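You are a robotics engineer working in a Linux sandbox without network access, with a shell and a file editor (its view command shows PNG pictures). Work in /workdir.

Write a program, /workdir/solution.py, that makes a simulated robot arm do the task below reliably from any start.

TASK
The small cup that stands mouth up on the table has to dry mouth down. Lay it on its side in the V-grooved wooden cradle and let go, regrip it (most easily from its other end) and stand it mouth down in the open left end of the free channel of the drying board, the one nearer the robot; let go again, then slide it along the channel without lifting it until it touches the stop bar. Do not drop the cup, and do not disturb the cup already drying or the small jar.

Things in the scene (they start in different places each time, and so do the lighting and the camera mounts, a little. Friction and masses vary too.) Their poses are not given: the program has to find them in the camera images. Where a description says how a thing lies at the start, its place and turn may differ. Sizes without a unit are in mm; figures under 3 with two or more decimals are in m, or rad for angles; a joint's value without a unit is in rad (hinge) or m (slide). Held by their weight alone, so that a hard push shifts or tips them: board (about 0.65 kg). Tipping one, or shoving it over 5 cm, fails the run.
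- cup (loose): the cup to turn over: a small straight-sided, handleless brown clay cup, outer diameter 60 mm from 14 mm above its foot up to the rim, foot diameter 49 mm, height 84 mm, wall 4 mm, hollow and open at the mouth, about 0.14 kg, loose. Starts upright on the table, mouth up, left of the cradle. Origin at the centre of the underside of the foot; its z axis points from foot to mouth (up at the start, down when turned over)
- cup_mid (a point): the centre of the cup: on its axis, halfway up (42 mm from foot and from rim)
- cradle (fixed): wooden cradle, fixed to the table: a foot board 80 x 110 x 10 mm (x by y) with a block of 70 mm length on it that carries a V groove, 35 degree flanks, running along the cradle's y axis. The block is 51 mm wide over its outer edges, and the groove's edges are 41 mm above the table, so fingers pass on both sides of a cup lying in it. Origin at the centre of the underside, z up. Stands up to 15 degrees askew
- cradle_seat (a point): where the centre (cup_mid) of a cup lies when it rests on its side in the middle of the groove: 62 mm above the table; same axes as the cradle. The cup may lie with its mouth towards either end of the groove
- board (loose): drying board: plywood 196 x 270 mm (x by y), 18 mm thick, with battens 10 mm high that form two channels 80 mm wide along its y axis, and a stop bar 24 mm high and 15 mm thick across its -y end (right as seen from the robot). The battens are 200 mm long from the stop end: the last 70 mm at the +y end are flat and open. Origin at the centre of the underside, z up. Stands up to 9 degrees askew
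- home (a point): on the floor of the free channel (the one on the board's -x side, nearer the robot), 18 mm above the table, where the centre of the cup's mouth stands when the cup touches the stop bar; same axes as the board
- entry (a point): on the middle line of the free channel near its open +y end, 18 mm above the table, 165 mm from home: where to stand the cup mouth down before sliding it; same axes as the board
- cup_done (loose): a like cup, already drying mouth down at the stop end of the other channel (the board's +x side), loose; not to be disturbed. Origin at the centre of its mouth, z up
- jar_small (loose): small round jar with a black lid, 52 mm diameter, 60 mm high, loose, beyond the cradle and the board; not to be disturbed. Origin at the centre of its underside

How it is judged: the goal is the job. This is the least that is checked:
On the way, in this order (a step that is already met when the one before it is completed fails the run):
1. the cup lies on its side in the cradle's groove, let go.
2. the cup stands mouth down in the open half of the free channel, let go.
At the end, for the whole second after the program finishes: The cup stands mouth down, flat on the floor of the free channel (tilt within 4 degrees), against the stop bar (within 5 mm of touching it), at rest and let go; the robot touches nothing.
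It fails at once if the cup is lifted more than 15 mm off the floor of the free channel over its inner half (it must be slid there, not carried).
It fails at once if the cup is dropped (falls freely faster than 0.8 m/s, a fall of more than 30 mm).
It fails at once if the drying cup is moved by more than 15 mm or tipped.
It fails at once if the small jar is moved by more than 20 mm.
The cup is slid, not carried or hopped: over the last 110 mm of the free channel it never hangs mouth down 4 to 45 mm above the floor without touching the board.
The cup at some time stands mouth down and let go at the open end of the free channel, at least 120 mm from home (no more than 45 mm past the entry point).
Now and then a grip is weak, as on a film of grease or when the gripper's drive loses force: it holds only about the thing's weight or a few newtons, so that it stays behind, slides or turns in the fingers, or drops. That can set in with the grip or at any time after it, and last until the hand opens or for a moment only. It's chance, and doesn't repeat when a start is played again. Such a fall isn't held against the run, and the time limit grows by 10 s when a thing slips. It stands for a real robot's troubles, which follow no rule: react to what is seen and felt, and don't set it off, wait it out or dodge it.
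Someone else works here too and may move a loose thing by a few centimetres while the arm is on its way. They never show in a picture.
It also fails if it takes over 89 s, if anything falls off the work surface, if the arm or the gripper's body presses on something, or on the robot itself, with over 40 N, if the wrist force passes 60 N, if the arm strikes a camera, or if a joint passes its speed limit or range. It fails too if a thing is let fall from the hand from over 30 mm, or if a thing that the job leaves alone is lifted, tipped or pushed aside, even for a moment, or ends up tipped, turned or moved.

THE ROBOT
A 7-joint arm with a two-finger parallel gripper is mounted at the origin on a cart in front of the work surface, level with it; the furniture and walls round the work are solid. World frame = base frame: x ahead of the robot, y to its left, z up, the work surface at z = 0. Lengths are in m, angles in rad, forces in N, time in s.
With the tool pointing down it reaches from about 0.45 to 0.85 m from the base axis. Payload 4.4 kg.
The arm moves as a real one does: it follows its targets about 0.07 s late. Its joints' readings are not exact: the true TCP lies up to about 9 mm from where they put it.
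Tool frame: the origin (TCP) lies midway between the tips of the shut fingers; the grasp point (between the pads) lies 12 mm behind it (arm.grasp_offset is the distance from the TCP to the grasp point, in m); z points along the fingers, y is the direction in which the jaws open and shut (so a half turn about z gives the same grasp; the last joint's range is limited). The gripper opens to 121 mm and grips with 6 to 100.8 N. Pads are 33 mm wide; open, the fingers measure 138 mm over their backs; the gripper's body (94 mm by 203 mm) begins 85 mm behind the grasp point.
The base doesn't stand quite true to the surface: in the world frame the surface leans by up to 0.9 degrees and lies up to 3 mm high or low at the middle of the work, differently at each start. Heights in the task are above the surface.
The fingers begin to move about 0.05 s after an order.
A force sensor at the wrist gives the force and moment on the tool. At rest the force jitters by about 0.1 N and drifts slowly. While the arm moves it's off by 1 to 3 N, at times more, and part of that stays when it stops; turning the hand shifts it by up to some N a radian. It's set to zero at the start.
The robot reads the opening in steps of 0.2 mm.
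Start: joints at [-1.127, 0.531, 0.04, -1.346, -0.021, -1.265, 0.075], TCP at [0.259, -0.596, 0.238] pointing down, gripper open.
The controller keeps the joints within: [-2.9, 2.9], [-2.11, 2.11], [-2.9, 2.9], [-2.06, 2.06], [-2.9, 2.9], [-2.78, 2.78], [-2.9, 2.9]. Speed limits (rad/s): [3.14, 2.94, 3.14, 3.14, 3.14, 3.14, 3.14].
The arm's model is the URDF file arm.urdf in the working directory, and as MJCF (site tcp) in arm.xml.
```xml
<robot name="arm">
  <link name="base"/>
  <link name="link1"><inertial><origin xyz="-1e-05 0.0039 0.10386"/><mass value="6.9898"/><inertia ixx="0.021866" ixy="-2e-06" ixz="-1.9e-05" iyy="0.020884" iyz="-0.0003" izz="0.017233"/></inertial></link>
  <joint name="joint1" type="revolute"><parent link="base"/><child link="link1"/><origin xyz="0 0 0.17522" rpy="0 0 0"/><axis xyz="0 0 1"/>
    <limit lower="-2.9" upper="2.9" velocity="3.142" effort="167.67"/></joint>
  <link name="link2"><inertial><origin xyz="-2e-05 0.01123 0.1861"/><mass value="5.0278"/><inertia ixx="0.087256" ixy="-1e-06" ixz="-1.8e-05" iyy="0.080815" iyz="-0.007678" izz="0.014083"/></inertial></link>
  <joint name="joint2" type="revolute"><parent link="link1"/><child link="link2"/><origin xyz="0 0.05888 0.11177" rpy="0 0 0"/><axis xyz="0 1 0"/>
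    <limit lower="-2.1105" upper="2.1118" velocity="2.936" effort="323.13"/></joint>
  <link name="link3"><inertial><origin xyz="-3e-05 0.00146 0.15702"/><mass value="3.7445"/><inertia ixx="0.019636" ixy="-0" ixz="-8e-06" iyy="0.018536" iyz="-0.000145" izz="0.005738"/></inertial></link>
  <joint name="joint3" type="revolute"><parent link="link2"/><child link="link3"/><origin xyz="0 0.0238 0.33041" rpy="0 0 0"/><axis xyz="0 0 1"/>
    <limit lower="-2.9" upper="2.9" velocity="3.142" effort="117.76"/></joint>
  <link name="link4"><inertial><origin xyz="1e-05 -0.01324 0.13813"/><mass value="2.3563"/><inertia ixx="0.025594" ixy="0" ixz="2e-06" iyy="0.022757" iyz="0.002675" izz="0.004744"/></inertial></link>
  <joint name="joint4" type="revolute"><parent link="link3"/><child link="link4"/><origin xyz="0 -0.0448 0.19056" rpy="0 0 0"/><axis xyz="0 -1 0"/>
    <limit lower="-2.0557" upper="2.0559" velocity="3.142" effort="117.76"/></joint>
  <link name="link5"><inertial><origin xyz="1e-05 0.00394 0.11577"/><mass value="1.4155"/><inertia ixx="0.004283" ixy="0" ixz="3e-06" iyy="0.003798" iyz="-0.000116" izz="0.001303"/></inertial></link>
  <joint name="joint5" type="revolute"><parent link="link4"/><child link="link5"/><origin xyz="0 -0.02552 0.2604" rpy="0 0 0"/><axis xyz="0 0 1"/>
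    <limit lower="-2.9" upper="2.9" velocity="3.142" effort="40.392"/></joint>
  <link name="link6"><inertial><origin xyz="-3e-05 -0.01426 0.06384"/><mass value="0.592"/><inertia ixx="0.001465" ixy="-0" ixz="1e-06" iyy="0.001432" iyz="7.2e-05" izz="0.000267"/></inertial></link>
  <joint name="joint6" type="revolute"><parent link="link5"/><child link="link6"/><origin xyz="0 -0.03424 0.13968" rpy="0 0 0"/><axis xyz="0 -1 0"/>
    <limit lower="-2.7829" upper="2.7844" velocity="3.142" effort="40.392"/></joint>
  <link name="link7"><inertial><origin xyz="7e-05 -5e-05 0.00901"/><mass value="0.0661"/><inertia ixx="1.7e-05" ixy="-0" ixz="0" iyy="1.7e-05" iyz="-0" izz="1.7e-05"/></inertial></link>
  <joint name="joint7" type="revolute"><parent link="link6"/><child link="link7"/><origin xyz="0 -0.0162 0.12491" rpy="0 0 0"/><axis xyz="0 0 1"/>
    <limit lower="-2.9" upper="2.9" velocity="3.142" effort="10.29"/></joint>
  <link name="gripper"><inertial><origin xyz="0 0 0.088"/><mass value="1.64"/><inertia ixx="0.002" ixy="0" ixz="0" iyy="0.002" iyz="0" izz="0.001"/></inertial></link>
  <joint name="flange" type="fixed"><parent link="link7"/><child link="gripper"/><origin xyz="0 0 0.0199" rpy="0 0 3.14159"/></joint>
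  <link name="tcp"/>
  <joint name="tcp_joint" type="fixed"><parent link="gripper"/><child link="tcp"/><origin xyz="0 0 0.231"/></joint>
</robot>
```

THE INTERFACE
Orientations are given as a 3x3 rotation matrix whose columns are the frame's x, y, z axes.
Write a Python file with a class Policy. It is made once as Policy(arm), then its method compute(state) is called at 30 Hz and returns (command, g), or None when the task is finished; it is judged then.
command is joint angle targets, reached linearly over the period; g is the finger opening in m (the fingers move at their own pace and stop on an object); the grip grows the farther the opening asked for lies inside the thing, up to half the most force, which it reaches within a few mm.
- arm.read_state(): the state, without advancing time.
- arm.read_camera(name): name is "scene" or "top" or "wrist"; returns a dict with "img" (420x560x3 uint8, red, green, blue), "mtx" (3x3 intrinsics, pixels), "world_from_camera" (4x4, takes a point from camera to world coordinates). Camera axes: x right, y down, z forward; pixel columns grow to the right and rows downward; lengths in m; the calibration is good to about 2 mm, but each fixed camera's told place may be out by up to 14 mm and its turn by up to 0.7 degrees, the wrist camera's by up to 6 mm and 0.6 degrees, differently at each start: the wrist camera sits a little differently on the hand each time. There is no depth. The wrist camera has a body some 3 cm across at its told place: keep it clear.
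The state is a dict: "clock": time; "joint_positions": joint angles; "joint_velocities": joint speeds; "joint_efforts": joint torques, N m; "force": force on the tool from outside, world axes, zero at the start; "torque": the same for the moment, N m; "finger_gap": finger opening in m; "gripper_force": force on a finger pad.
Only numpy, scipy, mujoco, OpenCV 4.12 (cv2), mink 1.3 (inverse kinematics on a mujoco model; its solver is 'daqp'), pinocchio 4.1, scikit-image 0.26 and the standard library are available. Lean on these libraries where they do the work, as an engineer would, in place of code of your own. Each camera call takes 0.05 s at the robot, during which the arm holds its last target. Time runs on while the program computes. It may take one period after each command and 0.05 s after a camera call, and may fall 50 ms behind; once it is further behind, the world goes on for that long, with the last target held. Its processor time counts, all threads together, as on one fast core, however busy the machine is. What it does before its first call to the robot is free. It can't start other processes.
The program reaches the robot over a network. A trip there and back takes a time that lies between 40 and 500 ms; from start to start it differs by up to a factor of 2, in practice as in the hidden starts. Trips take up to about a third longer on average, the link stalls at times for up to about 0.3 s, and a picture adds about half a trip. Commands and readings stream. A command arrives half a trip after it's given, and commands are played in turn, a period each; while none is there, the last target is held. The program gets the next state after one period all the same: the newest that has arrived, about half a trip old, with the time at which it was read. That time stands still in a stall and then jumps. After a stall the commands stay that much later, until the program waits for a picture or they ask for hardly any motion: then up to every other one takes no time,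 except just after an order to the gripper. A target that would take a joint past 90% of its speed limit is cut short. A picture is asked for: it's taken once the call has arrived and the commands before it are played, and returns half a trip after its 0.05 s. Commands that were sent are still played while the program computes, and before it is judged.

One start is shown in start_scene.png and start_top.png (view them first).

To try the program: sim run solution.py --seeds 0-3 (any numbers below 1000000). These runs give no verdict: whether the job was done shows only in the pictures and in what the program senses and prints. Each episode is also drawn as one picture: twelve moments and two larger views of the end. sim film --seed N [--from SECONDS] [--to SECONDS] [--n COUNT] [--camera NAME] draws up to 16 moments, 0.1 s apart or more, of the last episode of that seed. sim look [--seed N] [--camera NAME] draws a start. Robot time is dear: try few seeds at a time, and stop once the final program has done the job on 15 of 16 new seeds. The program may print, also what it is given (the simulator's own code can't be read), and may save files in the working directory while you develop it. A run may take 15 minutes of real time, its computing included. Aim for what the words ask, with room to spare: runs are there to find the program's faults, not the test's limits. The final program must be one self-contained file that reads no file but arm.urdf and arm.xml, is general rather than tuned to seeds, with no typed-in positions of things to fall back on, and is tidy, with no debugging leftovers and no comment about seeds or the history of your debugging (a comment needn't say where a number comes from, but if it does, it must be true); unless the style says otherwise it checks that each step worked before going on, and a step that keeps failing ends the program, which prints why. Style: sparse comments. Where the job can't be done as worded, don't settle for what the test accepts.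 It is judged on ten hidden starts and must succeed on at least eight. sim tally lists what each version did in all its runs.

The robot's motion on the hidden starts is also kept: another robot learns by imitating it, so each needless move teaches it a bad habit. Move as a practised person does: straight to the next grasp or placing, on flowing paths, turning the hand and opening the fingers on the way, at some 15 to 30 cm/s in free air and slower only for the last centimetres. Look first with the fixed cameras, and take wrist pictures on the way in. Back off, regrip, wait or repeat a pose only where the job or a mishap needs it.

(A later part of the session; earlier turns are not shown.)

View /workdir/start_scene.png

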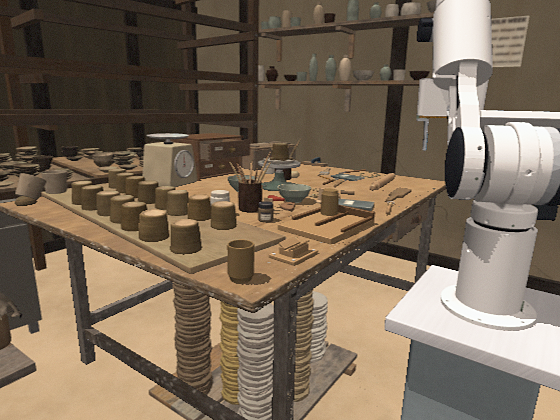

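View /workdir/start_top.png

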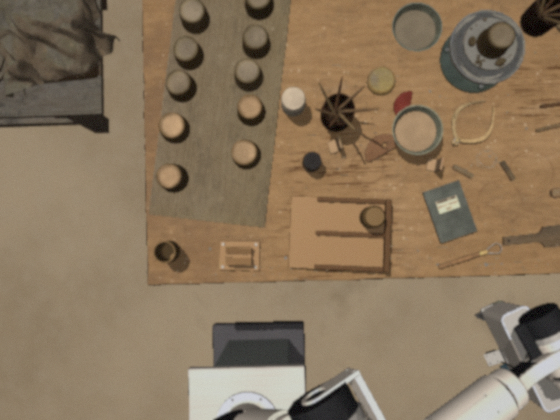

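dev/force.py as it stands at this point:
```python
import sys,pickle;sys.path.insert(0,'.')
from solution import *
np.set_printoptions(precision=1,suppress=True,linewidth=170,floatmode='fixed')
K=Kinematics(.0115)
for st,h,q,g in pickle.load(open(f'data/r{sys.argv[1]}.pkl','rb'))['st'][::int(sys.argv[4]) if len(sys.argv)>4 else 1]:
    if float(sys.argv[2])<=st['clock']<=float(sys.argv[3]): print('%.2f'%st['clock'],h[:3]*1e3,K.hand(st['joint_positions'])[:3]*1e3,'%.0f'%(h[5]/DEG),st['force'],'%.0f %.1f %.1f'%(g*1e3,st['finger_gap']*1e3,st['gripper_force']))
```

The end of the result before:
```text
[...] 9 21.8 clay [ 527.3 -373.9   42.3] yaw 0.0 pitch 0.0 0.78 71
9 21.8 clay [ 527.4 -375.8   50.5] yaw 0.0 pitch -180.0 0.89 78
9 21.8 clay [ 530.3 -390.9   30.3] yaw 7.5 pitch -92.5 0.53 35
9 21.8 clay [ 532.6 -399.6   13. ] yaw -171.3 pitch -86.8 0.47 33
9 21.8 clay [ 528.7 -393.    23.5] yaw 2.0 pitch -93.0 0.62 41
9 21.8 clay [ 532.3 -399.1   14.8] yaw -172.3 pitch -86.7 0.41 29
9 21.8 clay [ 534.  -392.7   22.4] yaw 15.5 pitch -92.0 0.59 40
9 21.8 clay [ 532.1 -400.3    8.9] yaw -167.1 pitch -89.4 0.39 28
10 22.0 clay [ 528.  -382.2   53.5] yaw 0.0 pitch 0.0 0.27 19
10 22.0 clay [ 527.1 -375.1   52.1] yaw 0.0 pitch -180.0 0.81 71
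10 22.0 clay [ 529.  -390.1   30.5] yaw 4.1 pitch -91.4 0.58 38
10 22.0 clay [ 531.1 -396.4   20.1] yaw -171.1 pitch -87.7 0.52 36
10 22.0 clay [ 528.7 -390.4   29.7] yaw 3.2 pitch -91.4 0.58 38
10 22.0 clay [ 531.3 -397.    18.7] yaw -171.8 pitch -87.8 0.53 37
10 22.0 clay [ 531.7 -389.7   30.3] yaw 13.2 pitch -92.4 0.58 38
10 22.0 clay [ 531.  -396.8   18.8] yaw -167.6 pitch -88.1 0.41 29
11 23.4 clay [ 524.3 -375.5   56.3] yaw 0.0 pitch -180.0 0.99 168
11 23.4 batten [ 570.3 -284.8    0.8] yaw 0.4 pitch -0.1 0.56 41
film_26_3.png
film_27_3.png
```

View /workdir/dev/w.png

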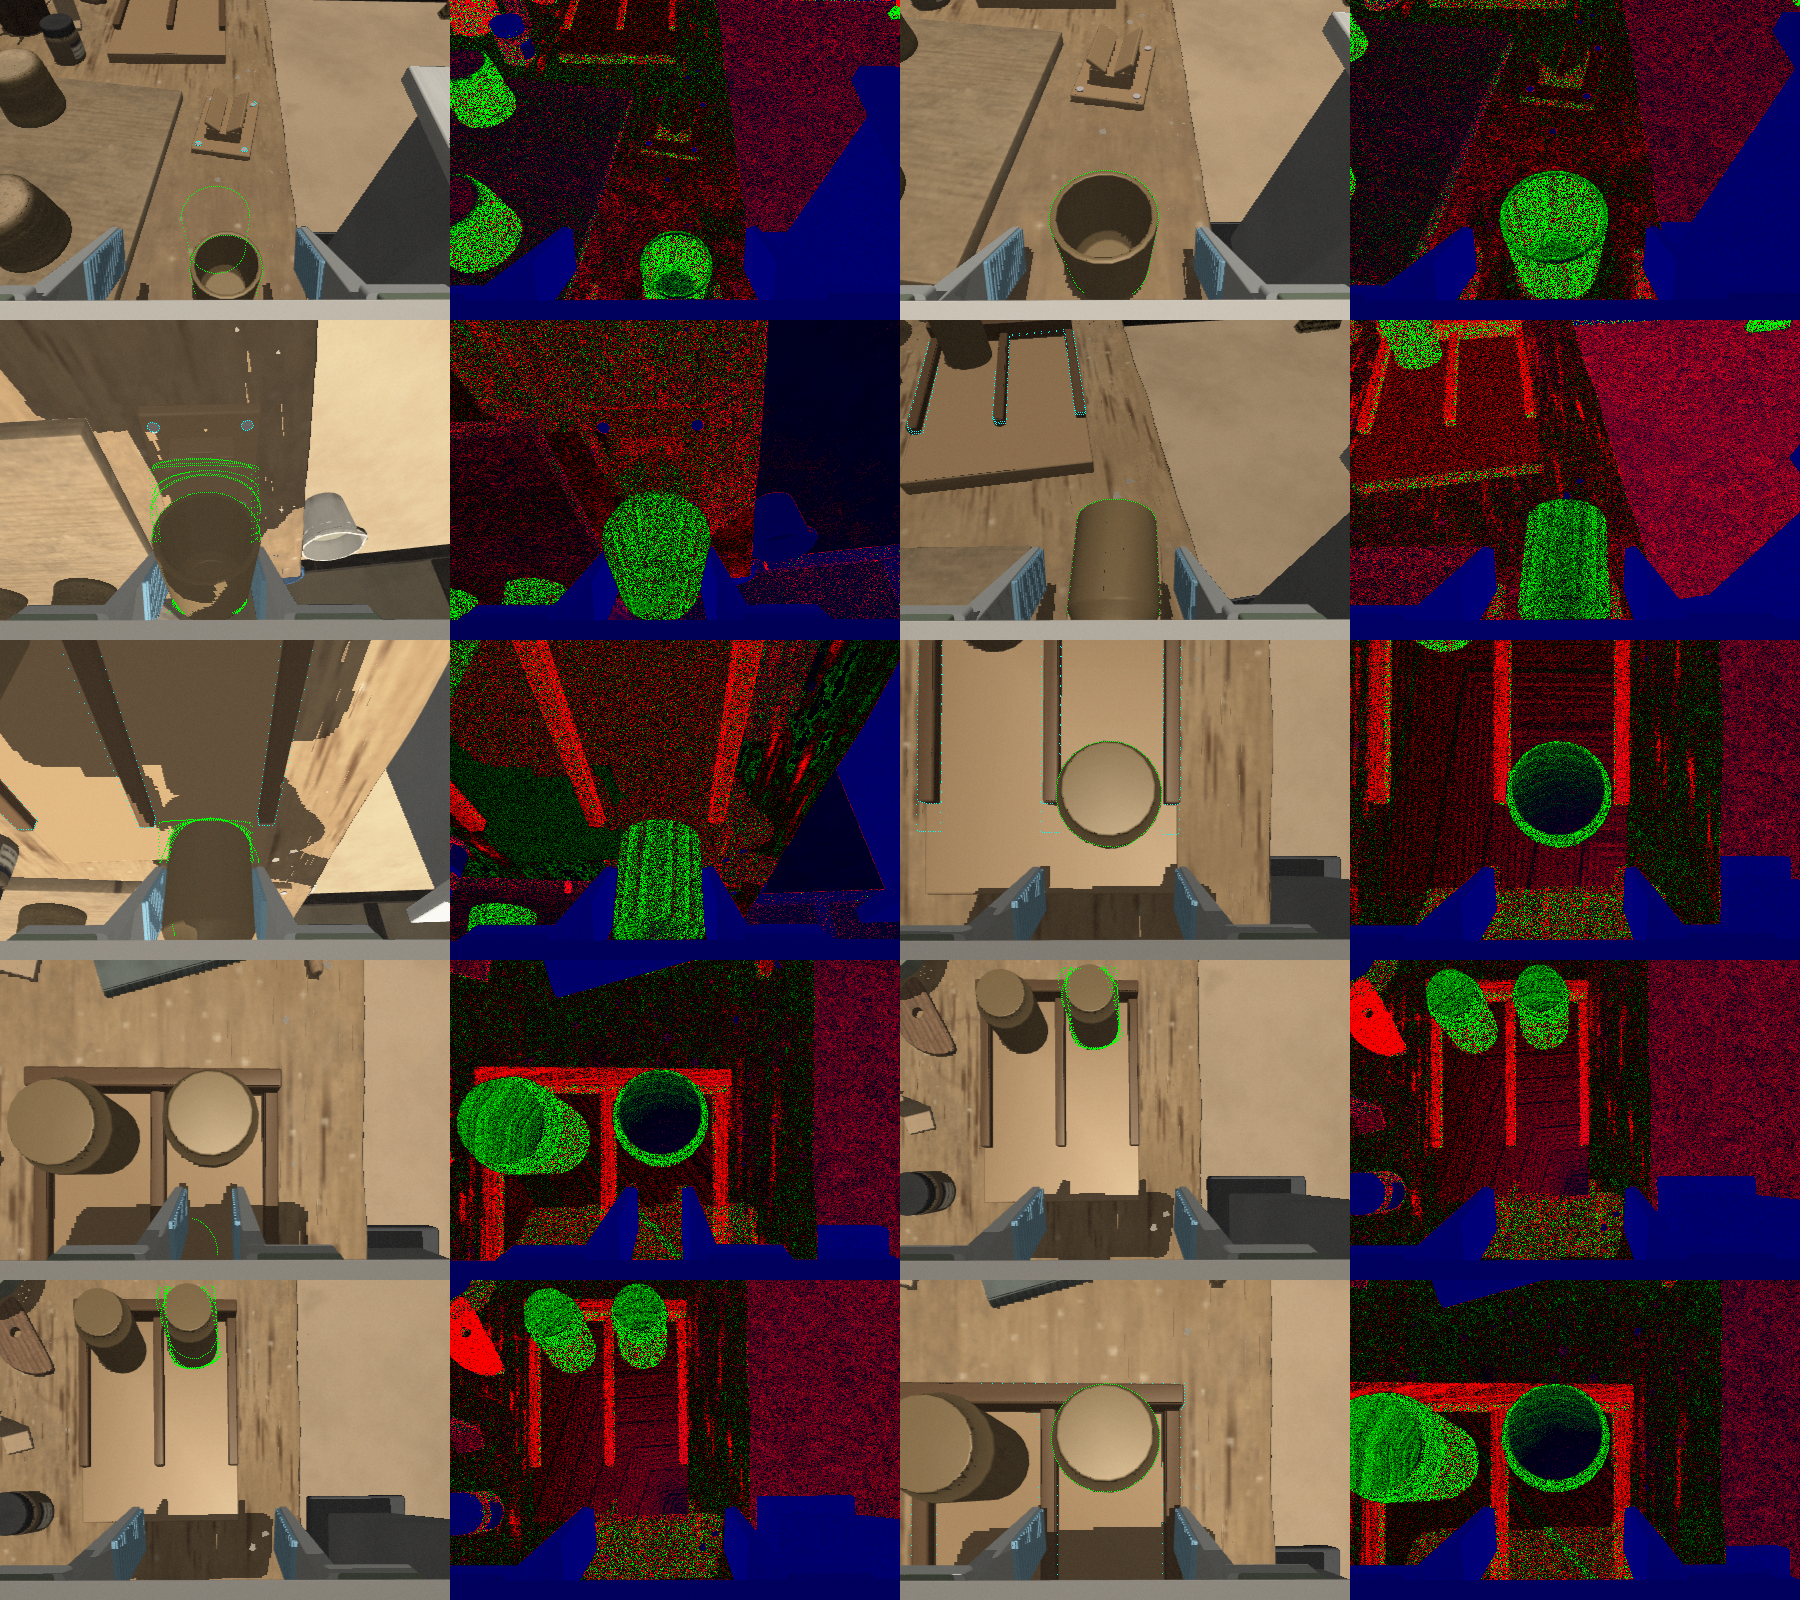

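```bash
cd /workdir; python dev/force.py 3 5 6.8 2; echo; python dev/force.py 3 8.1 9.6; echo;python dev/force.py 3 11.3 12.6 2; echo; python dev/force.py 3 14.3 15.4; echo; python dev/force.py 3 17.1 20.3
```

View /workdir/pics/film_27_3.png

```text
5.03 [466.7 244.1  31.9] [465.6 248.5  36.6] 45 [ 0.1 -0.6 -1.9] 50 121.0 0.0
5.27 [466.7 244.1  31.9] [466.2 244.1  31.3] 45 [ 0.2 -0.0 -0.4] 50 121.0 0.0
5.33 [466.7 244.1  31.9] [466.3 244.3  31.6] 45 [ 0.1 -0.0 -0.2] 50 121.0 0.0
5.41 [466.7 244.1  31.9] [466.4 244.4  31.9] 45 [ 0.1  0.0 -0.3] 50 113.3 0.0
5.47 [466.7 244.1  31.9] [466.4 244.4  31.9] 45 [-0.2 -0.1 -0.5] 50 103.1 0.0
5.53 [466.7 244.1  31.9] [466.5 244.4  31.9] 45 [ 0.1  0.1 -0.3] 50 93.7 0.0
5.60 [466.7 244.1  31.9] [466.6 244.3  31.9] 45 [-0.0 -0.2 -0.2] 50 82.8 0.0
5.67 [466.7 244.1  31.9] [466.6 244.3  31.9] 45 [-0.1 -0.1 -0.0] 50 71.9 0.0
5.74 [466.7 244.1  31.9] [466.6 244.3  31.9] 45 [-1.9  0.8  1.7] 50 59.8 50.7
5.81 [466.7 244.1  32.6] [466.6 244.3  31.9] 45 [-0.3 -0.2  0.3] 50 59.5 50.3
5.88 [466.7 244.0  35.9] [466.6 244.3  31.9] 45 [-0.1 -0.0  0.2] 50 59.5 50.3
5.92 [466.7 243.3  42.9] [466.6 244.3  31.9] 45 [-0.2 -0.4 -1.0] 50 59.5 50.3
6.01 [466.7 240.9  52.4] [466.8 244.8  33.2] 44 [-0.1  0.5 -3.2] 50 59.5 50.3
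6.08 [466.7 236.1  63.0] [466.6 244.3  38.1] 42 [ 0.1  0.4 -2.8] 50 59.5 50.3
6.14 [466.7 228.8  73.2] [466.1 242.5  46.4] 39 [-0.2  0.5 -2.4] 50 59.5 50.3
6.20 [466.8 220.3  81.5] [465.9 239.5  55.4] 36 [-0.6  0.9 -2.0] 50 59.5 50.3
6.27 [466.8 211.5  88.0] [466.3 233.9  66.1] 32 [-0.4  2.4 -1.8] 50 59.5 50.3
6.33 [466.8 202.4  93.3] [466.4 226.2  76.4] 29 [-0.5  1.0 -1.6] 50 59.5 50.3
6.40 [466.8 193.2  97.7] [466.7 217.2  85.4] 25 [ 0.6  1.0 -1.0] 50 59.5 50.3
6.47 [466.8 184.0 101.4] [467.1 207.0  93.4] 22 [-0.3 -0.3  0.4] 50 59.5 50.3
6.52 [466.9 174.6 104.4] [467.3 201.7  96.2] 18 [-0.5  0.7 -1.1] 50 59.5 50.3
6.61 [466.9 165.3 107.0] [467.3 188.7 101.5] 14 [ 0.4  0.3 -0.4] 50 59.5 50.3
6.67 [466.9 155.9 109.1] [467.3 179.0 105.0] 11 [ 0.1  0.6 -0.8] 50 59.5 50.3
6.74 [466.9 146.5 110.8] [467.3 169.5 108.0] 7 [ 0.5  0.4 -0.8] 50 59.5 50.3

8.24 [467.5  11.5  91.6] [467.2  12.5  93.5] -45 [-0.0 -0.0 -1.0] 50 59.5 50.3
8.26 [467.9  10.0  90.3] [467.3  12.7  93.7] -45 [-0.4  0.2 -0.8] 50 59.5 50.3
8.30 [468.3   8.2  88.1] [467.5  13.0  94.1] -45 [-0.1 -0.0 -0.7] 50 59.5 50.3
8.32 [468.7   6.6  85.4] [467.6  13.1  94.2] -45 [-0.1 -0.0 -1.0] 50 59.5 50.3
8.37 [469.0   5.3  82.5] [467.9  13.1  94.2] -45 [-0.7 -0.3 -0.4] 50 59.5 50.3
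8.41 [469.2   4.5  79.4] [468.5  12.6  93.7] -45 [-0.4  0.4  0.2] 50 59.5 50.3
8.43 [469.4   3.9  76.3] [468.8  12.1  93.3] -45 [-0.1  0.6  0.4] 50 59.5 50.3
8.46 [469.4   3.7  73.7] [469.5  10.6  91.5] -45 [0.1 0.5 0.7] 50 59.5 50.3
8.49 [469.5   3.6  71.9] [469.9   8.7  88.8] -45 [ 0.3 -0.4 -0.0] 50 59.5 50.3
8.53 [469.5   3.6  70.9] [470.1   6.4  84.4] -45 [ 0.5 -1.0 -0.5] 50 59.5 50.3
8.57 [469.5   3.6  70.3] [470.1   5.1  80.6] -45 [ 0.8 -0.8 -1.2] 50 59.5 50.3
8.60 [469.5   3.6  69.7] [469.8   4.4  76.9] -45 [ 0.5 -0.7 -1.4] 50 59.5 50.3
8.64 [469.5   3.6  69.1] [469.3   4.0  73.0] -45 [-0.6  0.0 -2.2] 50 59.5 50.3
8.67 [469.5   3.6  68.5] [469.0   3.9  71.2] -45 [-0.3 -0.3 -2.1] 50 59.5 50.3
8.71 [469.5   3.6  67.9] [468.8   3.8  69.3] -45 [-0.1 -0.2 -2.4] 50 59.5 50.3
8.74 [469.5   3.6  67.3] [468.9   3.8  68.6] -45 [-0.2  0.0 -1.8] 50 59.5 50.3
8.77 [469.5   3.6  66.7] [469.0   3.9  68.4] -45 [-0.2  0.0 -1.4] 50 59.5 50.3
8.81 [469.5   3.6  66.1] [469.4   3.9  68.3] -45 [ 0.0 -0.3 -1.0] 50 59.5 50.3
8.83 [469.5   3.6  65.5] [469.6   3.9  68.2] -45 [-0.1 -0.2 -0.6] 50 59.5 50.3
8.87 [469.5   3.6  64.9] [469.8   3.9  68.0] -45 [-0.1 -0.2 -1.0] 50 59.5 50.3
8.88 [469.5   3.6  64.3] [469.9   3.9  67.9] -45 [-0.0 -0.3 -0.9] 50 59.5 50.3
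8.94 [469.5   3.6  63.7] [470.0   3.9  67.1] -45 [ 0.1 -0.1 -0.9] 50 59.5 50.3
8.96 [469.5   3.6  63.1] [470.0   3.9  66.9] -45 [ 0.3 -0.1 -0.9] 50 59.5 50.3
9.00 [469.5   3.6  62.5] [469.9   3.9  66.2] -45 [-0.9  0.0  3.9] 50 59.5 50.3
9.03 [469.5   3.6  65.9] [469.6   4.0  65.9] -45 [-2.9 -0.2  9.0] 50 59.5 50.4
9.07 [469.5   3.6  65.9] [469.4   4.2  65.6] -45 [-3.0 -1.4 13.5] 92 59.5 50.5
9.10 [469.5   3.6  65.9] [469.0   4.3  65.4] -45 [-6.6  0.6 11.7] 92 59.5 50.4
9.14 [469.5   3.6  65.9] [468.4   4.6  64.9] -45 [-7.4  0.1 13.5] 92 59.5 50.5
9.17 [469.5   3.6  65.9] [468.2   4.6  64.8] -45 [-4.6  0.2 10.3] 92 59.5 50.4
9.20 [469.5   3.6  65.9] [468.3   4.4  65.2] -45 [-2.9  1.4  1.3] 92 59.5 50.3
9.23 [469.5   3.6  65.9] [468.7   4.0  65.5] -45 [ 0.3 -0.4 -0.2] 92 61.5 0.1
9.27 [469.5   3.6  65.9] [469.1   3.6  65.7] -45 [ 0.1 -0.4  0.1] 92 65.3 0.0
9.31 [469.5   3.6  65.9] [469.2   3.5  65.8] -45 [-0.2 -0.1  0.1] 92 71.1 0.0
9.32 [469.5   3.6  66.0] [469.2   3.5  65.9] -45 [-0.2 -0.2  0.1] 92 73.6 0.0
9.37 [469.4   3.5  66.2] [469.3   3.5  65.9] -44 [-0.3 -0.0 -0.1] 92 80.1 0.0
9.40 [469.4   3.5  66.5] [469.3   3.5  65.9] -43 [-0.2 -0.2 -0.0] 92 85.4 0.0
9.43 [469.4   3.5  66.8] [469.4   3.4  65.7] -42 [-0.4  0.1 -0.1] 92 88.8 0.0
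9.47 [469.4   3.5  67.2] [469.4   3.0  65.4] -41 [-0.4 -0.4 -0.2] 92 90.5 0.0
9.51 [469.4   3.4  67.7] [469.5   2.4  65.0] -40 [ 0.3 -0.7 -0.4] 92 91.2 0.0
9.53 [469.4   3.4  68.2] [469.5   2.1  64.7] -39 [-0.1 -0.8 -0.5] 92 91.7 0.0
9.57 [469.4   3.4  68.8] [469.3   1.7  64.5] -37 [ 0.0 -1.2 -0.6] 92 91.7 0.0
9.60 [469.4   3.3  69.4] [469.2   1.4  64.5] -35 [-0.4 -1.0 -0.7] 92 92.0 0.0

11.33 [468.8   1.3  62.3] [469.0   1.6  62.6] 45 [-0.0 -0.1 -0.2] 50 92.0 0.0
11.39 [468.8   1.3  62.3] [469.1   1.6  63.0] 45 [-0.1 -0.2 -0.1] 50 92.0 0.0
11.46 [468.8   1.3  62.3] [469.2   1.5  63.2] 45 [-0.1 -0.3 -0.3] 50 89.3 0.0
11.53 [468.8   1.3  62.3] [469.2   1.3  63.2] 45 [-0.0 -0.2 -0.4] 50 80.6 0.0
11.59 [468.8   1.3  62.3] [469.1   1.4  63.1] 45 [-0.2 -0.2 -0.4] 50 70.2 0.0
11.67 [468.8   1.3  62.3] [468.8   1.3  63.1] 45 [-1.1  0.5  1.5] 50 60.0 50.4
11.72 [468.8   1.3  62.8] [468.7   1.2  63.1] 45 [-1.2  0.8  2.3] 50 60.0 50.3
11.79 [468.9   1.1  66.2] [468.6   1.1  63.0] 45 [-1.5  0.9  2.7] 50 60.0 50.3
11.87 [469.2  -0.4  72.4] [468.5   1.0  63.0] 44 [-1.2  0.4  1.2] 50 60.0 50.3
11.92 [470.1  -4.1  79.6] [468.6   1.1  63.2] 43 [ 0.3  0.0 -2.4] 50 60.0 50.3
11.99 [471.5 -10.1  86.3] [469.1   1.2  66.5] 40 [ 0.2  1.3 -3.4] 50 60.0 50.3
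12.07 [473.4 -18.1  92.2] [469.5  -0.9  73.7] 37 [-0.4  1.2 -2.3] 50 60.0 50.3
12.12 [475.5 -26.9  96.9] [470.7  -4.6  80.0] 34 [-0.0  1.8 -1.4] 50 60.0 50.3
12.19 [477.6 -35.8 100.5] [472.7 -11.0  87.1] 30 [-0.1  1.1 -1.0] 50 60.0 50.3
12.26 [479.7 -44.7 103.4] [474.7 -19.4  93.5] 26 [-0.1  1.0  0.0] 50 60.0 50.3
12.32 [481.8 -53.7 105.7] [476.8 -28.8  98.9] 23 [ 0.2  0.3 -0.1] 50 60.0 50.3
12.40 [483.9 -62.8 107.5] [479.2 -39.3 103.4] 19 [ 0.2  0.1 -0.1] 50 60.0 50.3
12.45 [486.0 -71.8 108.9] [480.7 -46.3 105.5] 16 [ 0.4 -0.1 -0.9] 50 60.0 50.3
12.53 [488.2 -80.9 110.1] [482.9 -56.7 107.9] 12 [-0.1 -0.5 -0.4] 50 60.0 50.3
12.59 [490.3 -89.9 110.9] [484.7 -65.7 109.4] 8 [-0.3  0.3 -1.5] 50 60.0 50.3

14.30 [ 522.1 -222.0   70.2] [ 522.8 -221.6   83.9] -45 [0.2 0.2 0.5] 50 60.0 50.3
14.34 [ 522.1 -222.0   69.6] [ 523.0 -221.8   79.5] -45 [ 0.5 -0.1 -1.2] 50 60.0 50.3
14.38 [ 522.1 -222.0   69.0] [ 522.9 -221.9   75.0] -45 [ 0.3 -0.2 -1.7] 50 60.0 50.3
14.41 [ 522.1 -222.0   68.4] [ 522.7 -221.8   72.8] -45 [ 0.4 -0.2 -2.4] 50 60.0 50.3
14.45 [ 522.1 -222.0   67.8] [ 522.2 -221.6   70.3] -45 [-0.3  0.2 -2.5] 50 60.0 50.3
14.48 [ 522.1 -222.0   67.2] [ 522.0 -221.4   69.1] -45 [-0.2  0.1 -2.1] 50 60.0 50.3
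14.50 [ 522.1 -222.0   66.6] [ 521.9 -221.4   68.8] -45 [-0.2  0.1 -1.7] 50 60.0 50.3
14.54 [ 522.1 -222.0   66.0] [ 522.0 -221.4   68.3] -45 [-0.2  0.0 -1.3] 50 60.0 50.3
14.58 [ 522.1 -222.0   65.4] [ 522.2 -221.4   67.9] -45 [-0.0 -0.1 -0.9] 50 60.0 50.3
14.61 [ 522.1 -222.0   64.8] [ 522.3 -221.5   67.7] -45 [ 0.0 -0.1 -0.8] 50 60.0 50.3
14.64 [ 522.1 -222.0   64.2] [ 522.4 -221.5   67.4] -45 [-0.2 -0.3 -1.0] 50 60.0 50.3
14.68 [ 522.1 -222.0   63.6] [ 522.5 -221.6   67.0] -45 [-0.2 -0.3 -1.0] 50 60.0 50.3
14.72 [ 522.1 -222.0   63.0] [ 522.5 -221.6   66.4] -45 [-0.3  0.1 -0.8] 50 60.0 50.3
14.75 [ 522.1 -222.0   62.4] [ 522.5 -221.6   65.8] -45 [-0.1  0.2 -1.0] 50 60.0 50.3
14.78 [ 522.1 -222.0   61.8] [ 522.5 -221.6   65.4] -45 [-0.0 -0.1 -0.9] 50 60.0 50.3
14.81 [ 522.1 -222.0   61.2] [ 522.5 -221.6   64.7] -45 [-0.0 -0.3 -0.8] 50 60.0 50.3
14.84 [ 522.1 -222.0   60.6] [ 522.5 -221.6   64.1] -45 [-0.3 -0.4 -1.1] 50 60.0 50.3
14.88 [ 522.1 -222.0   60.0] [ 522.4 -221.6   63.2] -45 [-0.3 -0.0 -0.9] 50 60.0 50.3
14.91 [ 522.1 -222.0   59.4] [ 522.4 -221.5   62.9] -45 [-0.9 -0.3  8.0] 50 60.0 50.3
14.93 [ 522.1 -222.0   62.8] [ 522.3 -221.4   62.8] -45 [-0.5 -2.4 12.3] 50 60.0 50.4
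14.93 [ 522.1 -222.0   62.8] [ 522.3 -221.4   62.8] -45 [-0.5 -2.4 12.3] 92 60.0 50.4
14.93 [ 522.1 -222.0   62.8] [ 522.3 -221.4   62.8] -45 [-0.5 -2.4 12.3] 92 60.0 50.4
14.93 [ 522.1 -222.0   62.8] [ 522.3 -221.4   62.8] -45 [-0.5 -2.4 12.3] 92 60.0 50.4
14.93 [ 522.1 -222.0   62.8] [ 522.3 -221.4   62.8] -45 [-0.5 -2.4 12.3] 92 60.0 50.4
14.93 [ 522.1 -222.0   62.8] [ 522.3 -221.4   62.8] -45 [-0.5 -2.4 12.3] 92 60.0 50.4
14.93 [ 522.1 -222.0   62.8] [ 522.3 -221.4   62.8] -45 [-0.5 -2.4 12.3] 92 60.0 50.4
15.18 [ 522.1 -222.0   62.8] [ 522.2 -221.4   62.7] -45 [-0.6 -2.2 18.0] 92 60.0 50.4
15.20 [ 522.1 -222.0   62.8] [ 522.2 -221.4   62.7] -45 [-0.5 -2.3 18.0] 92 60.0 50.4
15.22 [ 522.1 -222.0   62.8] [ 522.2 -221.4   62.7] -45 [-0.7 -2.1 18.1] 92 60.0 50.4
15.27 [ 522.1 -222.0   62.8] [ 522.2 -221.4   62.7] -45 [-0.3 -2.6 16.5] 92 60.0 50.4
15.30 [ 522.1 -222.0   62.8] [ 522.3 -221.5   62.9] -45 [ 0.1 -0.8  3.4] 92 60.0 50.3
15.34 [ 522.1 -222.0   62.8] [ 522.4 -222.0   63.0] -45 [ 0.1 -0.2  0.2] 92 62.0 0.0
15.36 [ 522.1 -222.0   62.8] [ 522.4 -222.1   62.9] -45 [-0.1 -0.6  0.3] 92 63.6 0.0

17.14 [ 522.2 -157.3   49.0] [ 522.3 -155.0   48.8] 15 [ 0.4  0.3 -0.2] 32 92.0 0.0
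17.17 [ 522.2 -157.3   49.0] [ 522.2 -155.3   48.8] 15 [ 0.2  0.1 -0.5] 32 92.0 0.0
17.20 [ 522.2 -157.3   49.0] [ 522.1 -155.8   48.8] 15 [ 0.1  0.2 -0.1] 32 92.0 0.0
17.23 [ 522.2 -157.3   49.0] [ 521.9 -156.5   48.9] 15 [ 0.3  0.0 -0.2] 32 91.7 0.0
17.28 [ 522.2 -157.3   49.0] [ 521.9 -157.5   49.1] 15 [ 0.1 -0.5 -0.5] 32 87.4 0.0
17.32 [ 522.2 -157.3   49.0] [ 521.9 -158.0   49.1] 15 [ 0.2 -0.3 -0.2] 32 83.0 0.0
17.35 [ 522.2 -157.3   49.0] [ 522.0 -158.2   49.2] 15 [ 0.1 -0.2 -0.1] 32 77.9 0.0
17.38 [ 522.2 -157.3   49.0] [ 522.0 -158.2   49.2] 15 [ 0.2 -0.2 -0.1] 32 74.1 0.0
17.41 [ 522.2 -157.3   49.0] [ 522.0 -158.2   49.2] 15 [-0.0 -0.1 -0.0] 32 68.7 0.0
17.45 [ 522.2 -157.3   49.0] [ 522.1 -158.1   49.1] 15 [ 0.0 -0.0 -0.2] 32 62.0 0.0
17.48 [ 522.2 -157.3   49.0] [ 522.1 -158.1   49.1] 15 [ 0.0 -0.0 -0.2] 32 57.8 0.0
17.51 [ 522.2 -157.3   49.0] [ 522.1 -158.0   49.1] 15 [-0.0 -0.1 -0.2] 32 52.5 0.0
17.54 [ 522.2 -157.3   49.0] [ 522.2 -158.0   49.1] 15 [-0.0  0.1 -0.1] 32 46.9 0.0
17.57 [ 522.2 -157.7   48.9] [ 522.2 -158.0   49.1] 15 [-0.1  0.0 -0.2] 32 41.4 0.0
17.62 [ 522.2 -159.0   48.8] [ 522.2 -157.9   49.1] 15 [-0.0  0.0 -0.2] 32 36.1 0.0
17.65 [ 522.1 -161.2   48.6] [ 522.2 -157.9   49.1] 15 [ 0.2  0.0 -0.1] 32 33.9 0.0
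17.68 [ 522.1 -164.3   48.5] [ 522.2 -157.9   49.0] 15 [-0.0 -0.2 -0.1] 32 33.2 0.0
17.71 [ 522.0 -168.1   48.3] [ 522.2 -157.9   49.0] 15 [-0.0  0.3 -0.2] 32 32.7 0.0
17.75 [ 522.0 -172.0   48.1] [ 522.3 -158.3   49.0] 15 [ 0.3  0.9 -0.1] 32 32.2 0.0
17.77 [ 522.1 -176.0   48.0] [ 522.2 -158.7   48.9] 15 [ 0.6  1.5 -0.1] 32 32.2 0.0
17.81 [ 522.1 -180.0   47.9] [ 522.1 -160.5   48.8] 15 [0.0 1.7 0.0] 32 32.2 0.0
17.84 [ 522.1 -183.9   47.8] [ 521.9 -162.8   48.7] 15 [-0.5  2.0 -0.2] 32 31.9 0.0
17.88 [ 522.1 -187.9   47.7] [ 521.9 -166.9   48.6] 15 [-0.3  1.0 -0.6] 32 31.9 0.0
17.91 [ 522.2 -191.9   47.7] [ 521.9 -169.9   48.5] 15 [-0.6  0.7 -0.6] 32 31.9 0.0
17.94 [ 522.2 -195.8   47.6] [ 521.9 -174.3   48.4] 15 [-0.0  0.2 -0.0] 32 31.9 0.3
17.98 [ 522.3 -199.8   47.5] [ 521.9 -179.8   48.2] 15 [ 0.1 -0.3 -0.1] 32 31.9 0.1
18.02 [ 522.3 -203.7   47.5] [ 521.9 -184.1   48.1] 15 [-0.1 -0.3  0.4] 32 31.9 0.2
18.05 [ 522.4 -207.7   47.4] [ 521.9 -188.4   48.0] 15 [-0.2  0.2  0.2] 32 31.9 0.2
18.06 [ 522.4 -211.7   47.4] [ 521.9 -189.4   47.9] 15 [-0.1  0.4  0.0] 32 31.9 0.2
18.11 [ 522.5 -215.6   47.4] [ 521.9 -195.6   47.7] 15 [-0.4 -0.1 -0.1] 32 31.9 0.2
18.15 [ 522.6 -219.6   47.3] [ 521.9 -200.7   47.6] 15 [ 0.3 -0.3  0.5] 32 31.9 0.2
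18.18 [ 522.6 -223.6   47.3] [ 522.0 -204.7   47.5] 15 [ 0.5 -0.2  0.2] 32 31.9 0.2
18.21 [ 522.7 -227.5   47.2] [ 522.1 -207.7   47.5] 15 [0.5 0.2 0.5] 32 31.9 0.2
18.24 [ 522.8 -231.5   47.2] [ 522.1 -211.6   47.4] 15 [0.6 0.5 0.1] 32 31.9 0.2
18.27 [ 522.8 -235.5   47.2] [ 522.2 -215.5   47.4] 15 [0.1 0.7 0.4] 32 31.9 0.2
18.30 [ 522.9 -239.4   47.2] [ 522.3 -218.5   47.3] 15 [0.3 1.1 0.5] 32 31.9 0.2
18.34 [ 523.0 -243.4   47.1] [ 522.4 -223.4   47.3] 15 [0.2 1.0 0.8] 32 31.9 0.2
18.38 [ 523.0 -247.3   47.1] [ 522.5 -227.3   47.3] 15 [-0.3  0.7  0.5] 32 31.9 0.2
18.41 [ 523.1 -251.3   47.1] [ 522.7 -231.2   47.2] 15 [-0.4  0.5  0.6] 32 31.9 0.2
18.45 [ 523.2 -255.3   47.1] [ 522.9 -236.2   47.2] 15 [-0.0  0.9  0.4] 32 31.9 0.2
18.48 [ 523.2 -259.2   47.0] [ 523.0 -239.2   47.2] 15 [-0.2  0.7  0.2] 32 31.9 0.2
18.51 [ 523.3 -263.2   47.0] [ 523.2 -243.1   47.2] 15 [0.6 0.4 0.8] 32 31.9 0.2
18.52 [ 523.4 -267.2   47.0] [ 523.3 -245.1   47.2] 15 [0.6 0.8 0.7] 32 31.9 0.2
18.58 [ 523.5 -271.1   47.0] [ 523.5 -252.1   47.2] 15 [0.3 0.4 0.1] 32 31.9 0.2
18.61 [ 523.5 -275.1   47.0] [ 523.6 -255.0   47.2] 15 [0.5 0.7 0.4] 32 31.9 0.2
18.65 [ 523.6 -279.0   47.0] [ 523.6 -259.9   47.1] 15 [-0.1  0.7  0.4] 32 31.9 0.2
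18.68 [ 523.7 -283.0   47.0] [ 523.6 -263.8   47.1] 15 [-0.2  0.7  0.1] 32 31.9 0.2
18.72 [ 523.8 -287.0   47.0] [ 523.6 -267.8   47.1] 15 [-0.2  0.5  0.1] 32 31.9 0.2
18.74 [ 523.9 -290.9   46.9] [ 523.6 -270.7   47.0] 15 [-0.1  0.7 -0.0] 32 31.9 0.2
18.77 [ 523.9 -294.9   46.9] [ 523.7 -274.7   47.0] 15 [-0.0  0.3  0.1] 32 31.9 0.2
18.81 [ 524.0 -298.9   46.9] [ 523.7 -278.6   47.0] 15 [-0.1  0.5  0.1] 32 31.9 0.2
18.84 [ 524.1 -302.8   46.9] [ 523.8 -282.6   47.0] 15 [-0.5  0.5  0.4] 32 31.9 0.2
18.88 [ 524.2 -306.8   46.9] [ 523.9 -286.5   47.0] 15 [-0.1  0.8  0.3] 32 31.9 0.2
18.92 [ 524.3 -310.7   46.9] [ 523.9 -291.4   47.0] 15 [0.1 0.4 0.7] 32 31.9 0.2
18.93 [ 524.3 -314.7   46.9] [ 524.0 -293.4   47.0] 15 [0.0 0.2 0.6] 32 31.9 0.2
18.98 [ 524.4 -318.3   46.9] [ 524.1 -298.4   47.0] 15 [-0.1  0.6  0.7] 32 31.9 0.2
19.01 [ 524.5 -321.1   46.9] [ 524.1 -302.3   46.9] 15 [-0.1  0.5  0.4] 32 31.9 0.2
19.04 [ 524.5 -323.0   46.9] [ 524.2 -306.3   46.9] 15 [0.0 0.6 0.3] 32 31.9 0.2
19.07 [ 524.5 -324.1   46.9] [ 524.3 -310.2   46.9] 15 [0.2 0.5 0.3] 32 31.9 0.2
19.11 [ 524.5 -324.7   46.9] [ 524.3 -314.2   46.9] 15 [-0.1  0.2  0.3] 32 31.9 0.2
19.14 [ 524.6 -325.3   46.9] [ 524.4 -317.9   46.9] 15 [ 0.1 -0.5 -0.4] 32 31.9 0.2
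19.18 [ 524.6 -325.9   46.9] [ 524.4 -321.1   46.8] 15 [-0.0 -1.2  0.4] 32 31.9 0.2
19.22 [ 524.6 -326.5   46.9] [ 524.3 -323.9   46.7] 15 [-0.1 -1.2  0.2] 32 31.9 0.2
19.24 [ 524.6 -327.1   46.9] [ 524.2 -324.9   46.6] 15 [ 0.0 -1.0  0.4] 32 31.9 0.2
19.28 [ 524.6 -327.7   46.9] [ 524.2 -325.6   46.4] 15 [-0.1 -0.3  0.3] 32 31.9 0.2
19.32 [ 524.6 -328.3   46.9] [ 524.2 -325.7   46.3] 15 [-0.1  0.2  0.4] 32 31.9 0.2
19.34 [ 524.6 -328.9   46.9] [ 524.3 -325.8   46.3] 15 [-0.3  0.2  0.3] 32 31.9 0.2
19.38 [ 524.6 -329.5   46.9] [ 524.5 -326.0   46.4] 15 [-0.3  0.4  0.3] 32 31.9 0.2
19.42 [ 524.6 -330.1   46.9] [ 524.7 -326.3   46.5] 15 [-0.1  0.1  0.2] 32 31.9 0.2
19.44 [ 524.6 -330.7   46.9] [ 524.9 -326.6   46.5] 15 [-0.2  0.4  0.2] 32 31.9 0.2
19.48 [ 524.6 -331.3   46.9] [ 525.0 -327.1   46.6] 15 [ 0.1  0.3 -0.1] 32 31.9 0.1
19.51 [ 524.6 -331.9   46.9] [ 525.1 -327.6   46.6] 15 [ 0.3  0.1 -0.4] 32 31.9 0.1
19.54 [ 524.6 -332.5   46.9] [ 525.2 -328.2   46.6] 15 [ 0.3  0.3 -0.5] 32 31.9 0.1
19.57 [ 524.6 -333.1   46.9] [ 525.2 -328.9   46.7] 15 [ 0.2  0.3 -0.4] 32 31.9 0.1
19.61 [ 524.6 -333.1   46.9] [ 525.1 -329.6   46.7] 15 [-0.0  0.3 -0.3] 32 31.9 0.1
19.64 [ 524.6 -333.1   46.9] [ 525.1 -330.3   46.7] 15 [ 0.1  0.2 -0.2] 32 31.9 0.1
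19.66 [ 524.6 -333.1   46.9] [ 525.0 -330.7   46.8] 15 [ 0.0  0.2 -0.3] 32 31.9 0.1
19.70 [ 524.6 -333.1   46.9] [ 525.0 -331.6   46.8] 15 [ 0.4  0.3 -0.4] 32 31.9 0.1
19.74 [ 524.6 -333.1   46.9] [ 524.9 -332.4   46.8] 15 [ 0.3 -0.1 -0.3] 32 31.9 0.1
19.77 [ 524.6 -333.1   46.9] [ 524.8 -332.8   46.8] 15 [ 0.3 -0.3 -0.2] 32 31.9 0.1
19.81 [ 524.6 -333.1   46.9] [ 524.7 -333.1   46.8] 15 [ 0.3 -0.2 -0.3] 32 31.9 0.1
19.85 [ 524.6 -333.1   46.9] [ 524.6 -333.1   46.8] 15 [ 0.2 -0.0 -0.5] 32 31.9 0.1
19.88 [ 524.6 -332.6   46.9] [ 524.6 -333.1   46.8] 15 [ 0.2  0.2 -0.5] 32 31.9 0.1
19.91 [ 524.6 -331.3   47.0] [ 524.6 -333.1   46.8] 15 [ 0.2  0.2 -0.4] 32 31.9 0.1
19.94 [ 524.6 -329.2   47.3] [ 524.6 -333.1   46.8] 15 [ 0.2  0.3 -0.3] 32 31.9 0.1
19.98 [ 524.6 -326.3   48.1] [ 524.6 -333.1   46.8] 15 [ 0.2  0.3 -0.2] 32 31.9 0.1
20.02 [ 524.5 -322.9   49.9] [ 524.6 -333.1   46.8] 15 [ 0.3  0.3 -0.3] 32 31.9 0.1
20.04 [ 524.5 -319.5   53.1] [ 524.6 -333.1   46.9] 15 [-0.0 -0.8 -0.3] 32 31.9 0.0
20.08 [ 524.5 -316.8   56.9] [ 524.5 -332.1   46.9] 15 [ 0.3 -1.2 -0.5] 32 31.9 0.0
20.11 [ 524.5 -315.2   60.4] [ 524.3 -331.0   46.9] 15 [ 0.0 -1.7 -1.1] 32 31.9 0.0
20.13 [ 524.4 -314.1   63.2] [ 524.0 -329.3   47.2] 15 [-0.1 -1.5 -1.3] 32 31.9 0.0
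20.18 [ 524.4 -313.5   65.2] [ 523.6 -325.5   48.5] 15 [-0.1 -1.4 -2.6] 32 31.9 0.0
20.21 [ 524.4 -313.2   66.5] [ 523.2 -321.7   50.7] 15 [-0.6 -0.0 -2.3] 32 31.9 0.0
20.24 [ 524.4 -313.1   66.9] [ 523.2 -318.1   54.0] 15 [-0.5  0.9 -1.6] 32 31.9 0.0
20.27 [ 524.4 -313.1   67.5] [ 523.7 -315.2   57.9] 15 [-0.4  1.6 -0.5] 92 31.9 0.0
```

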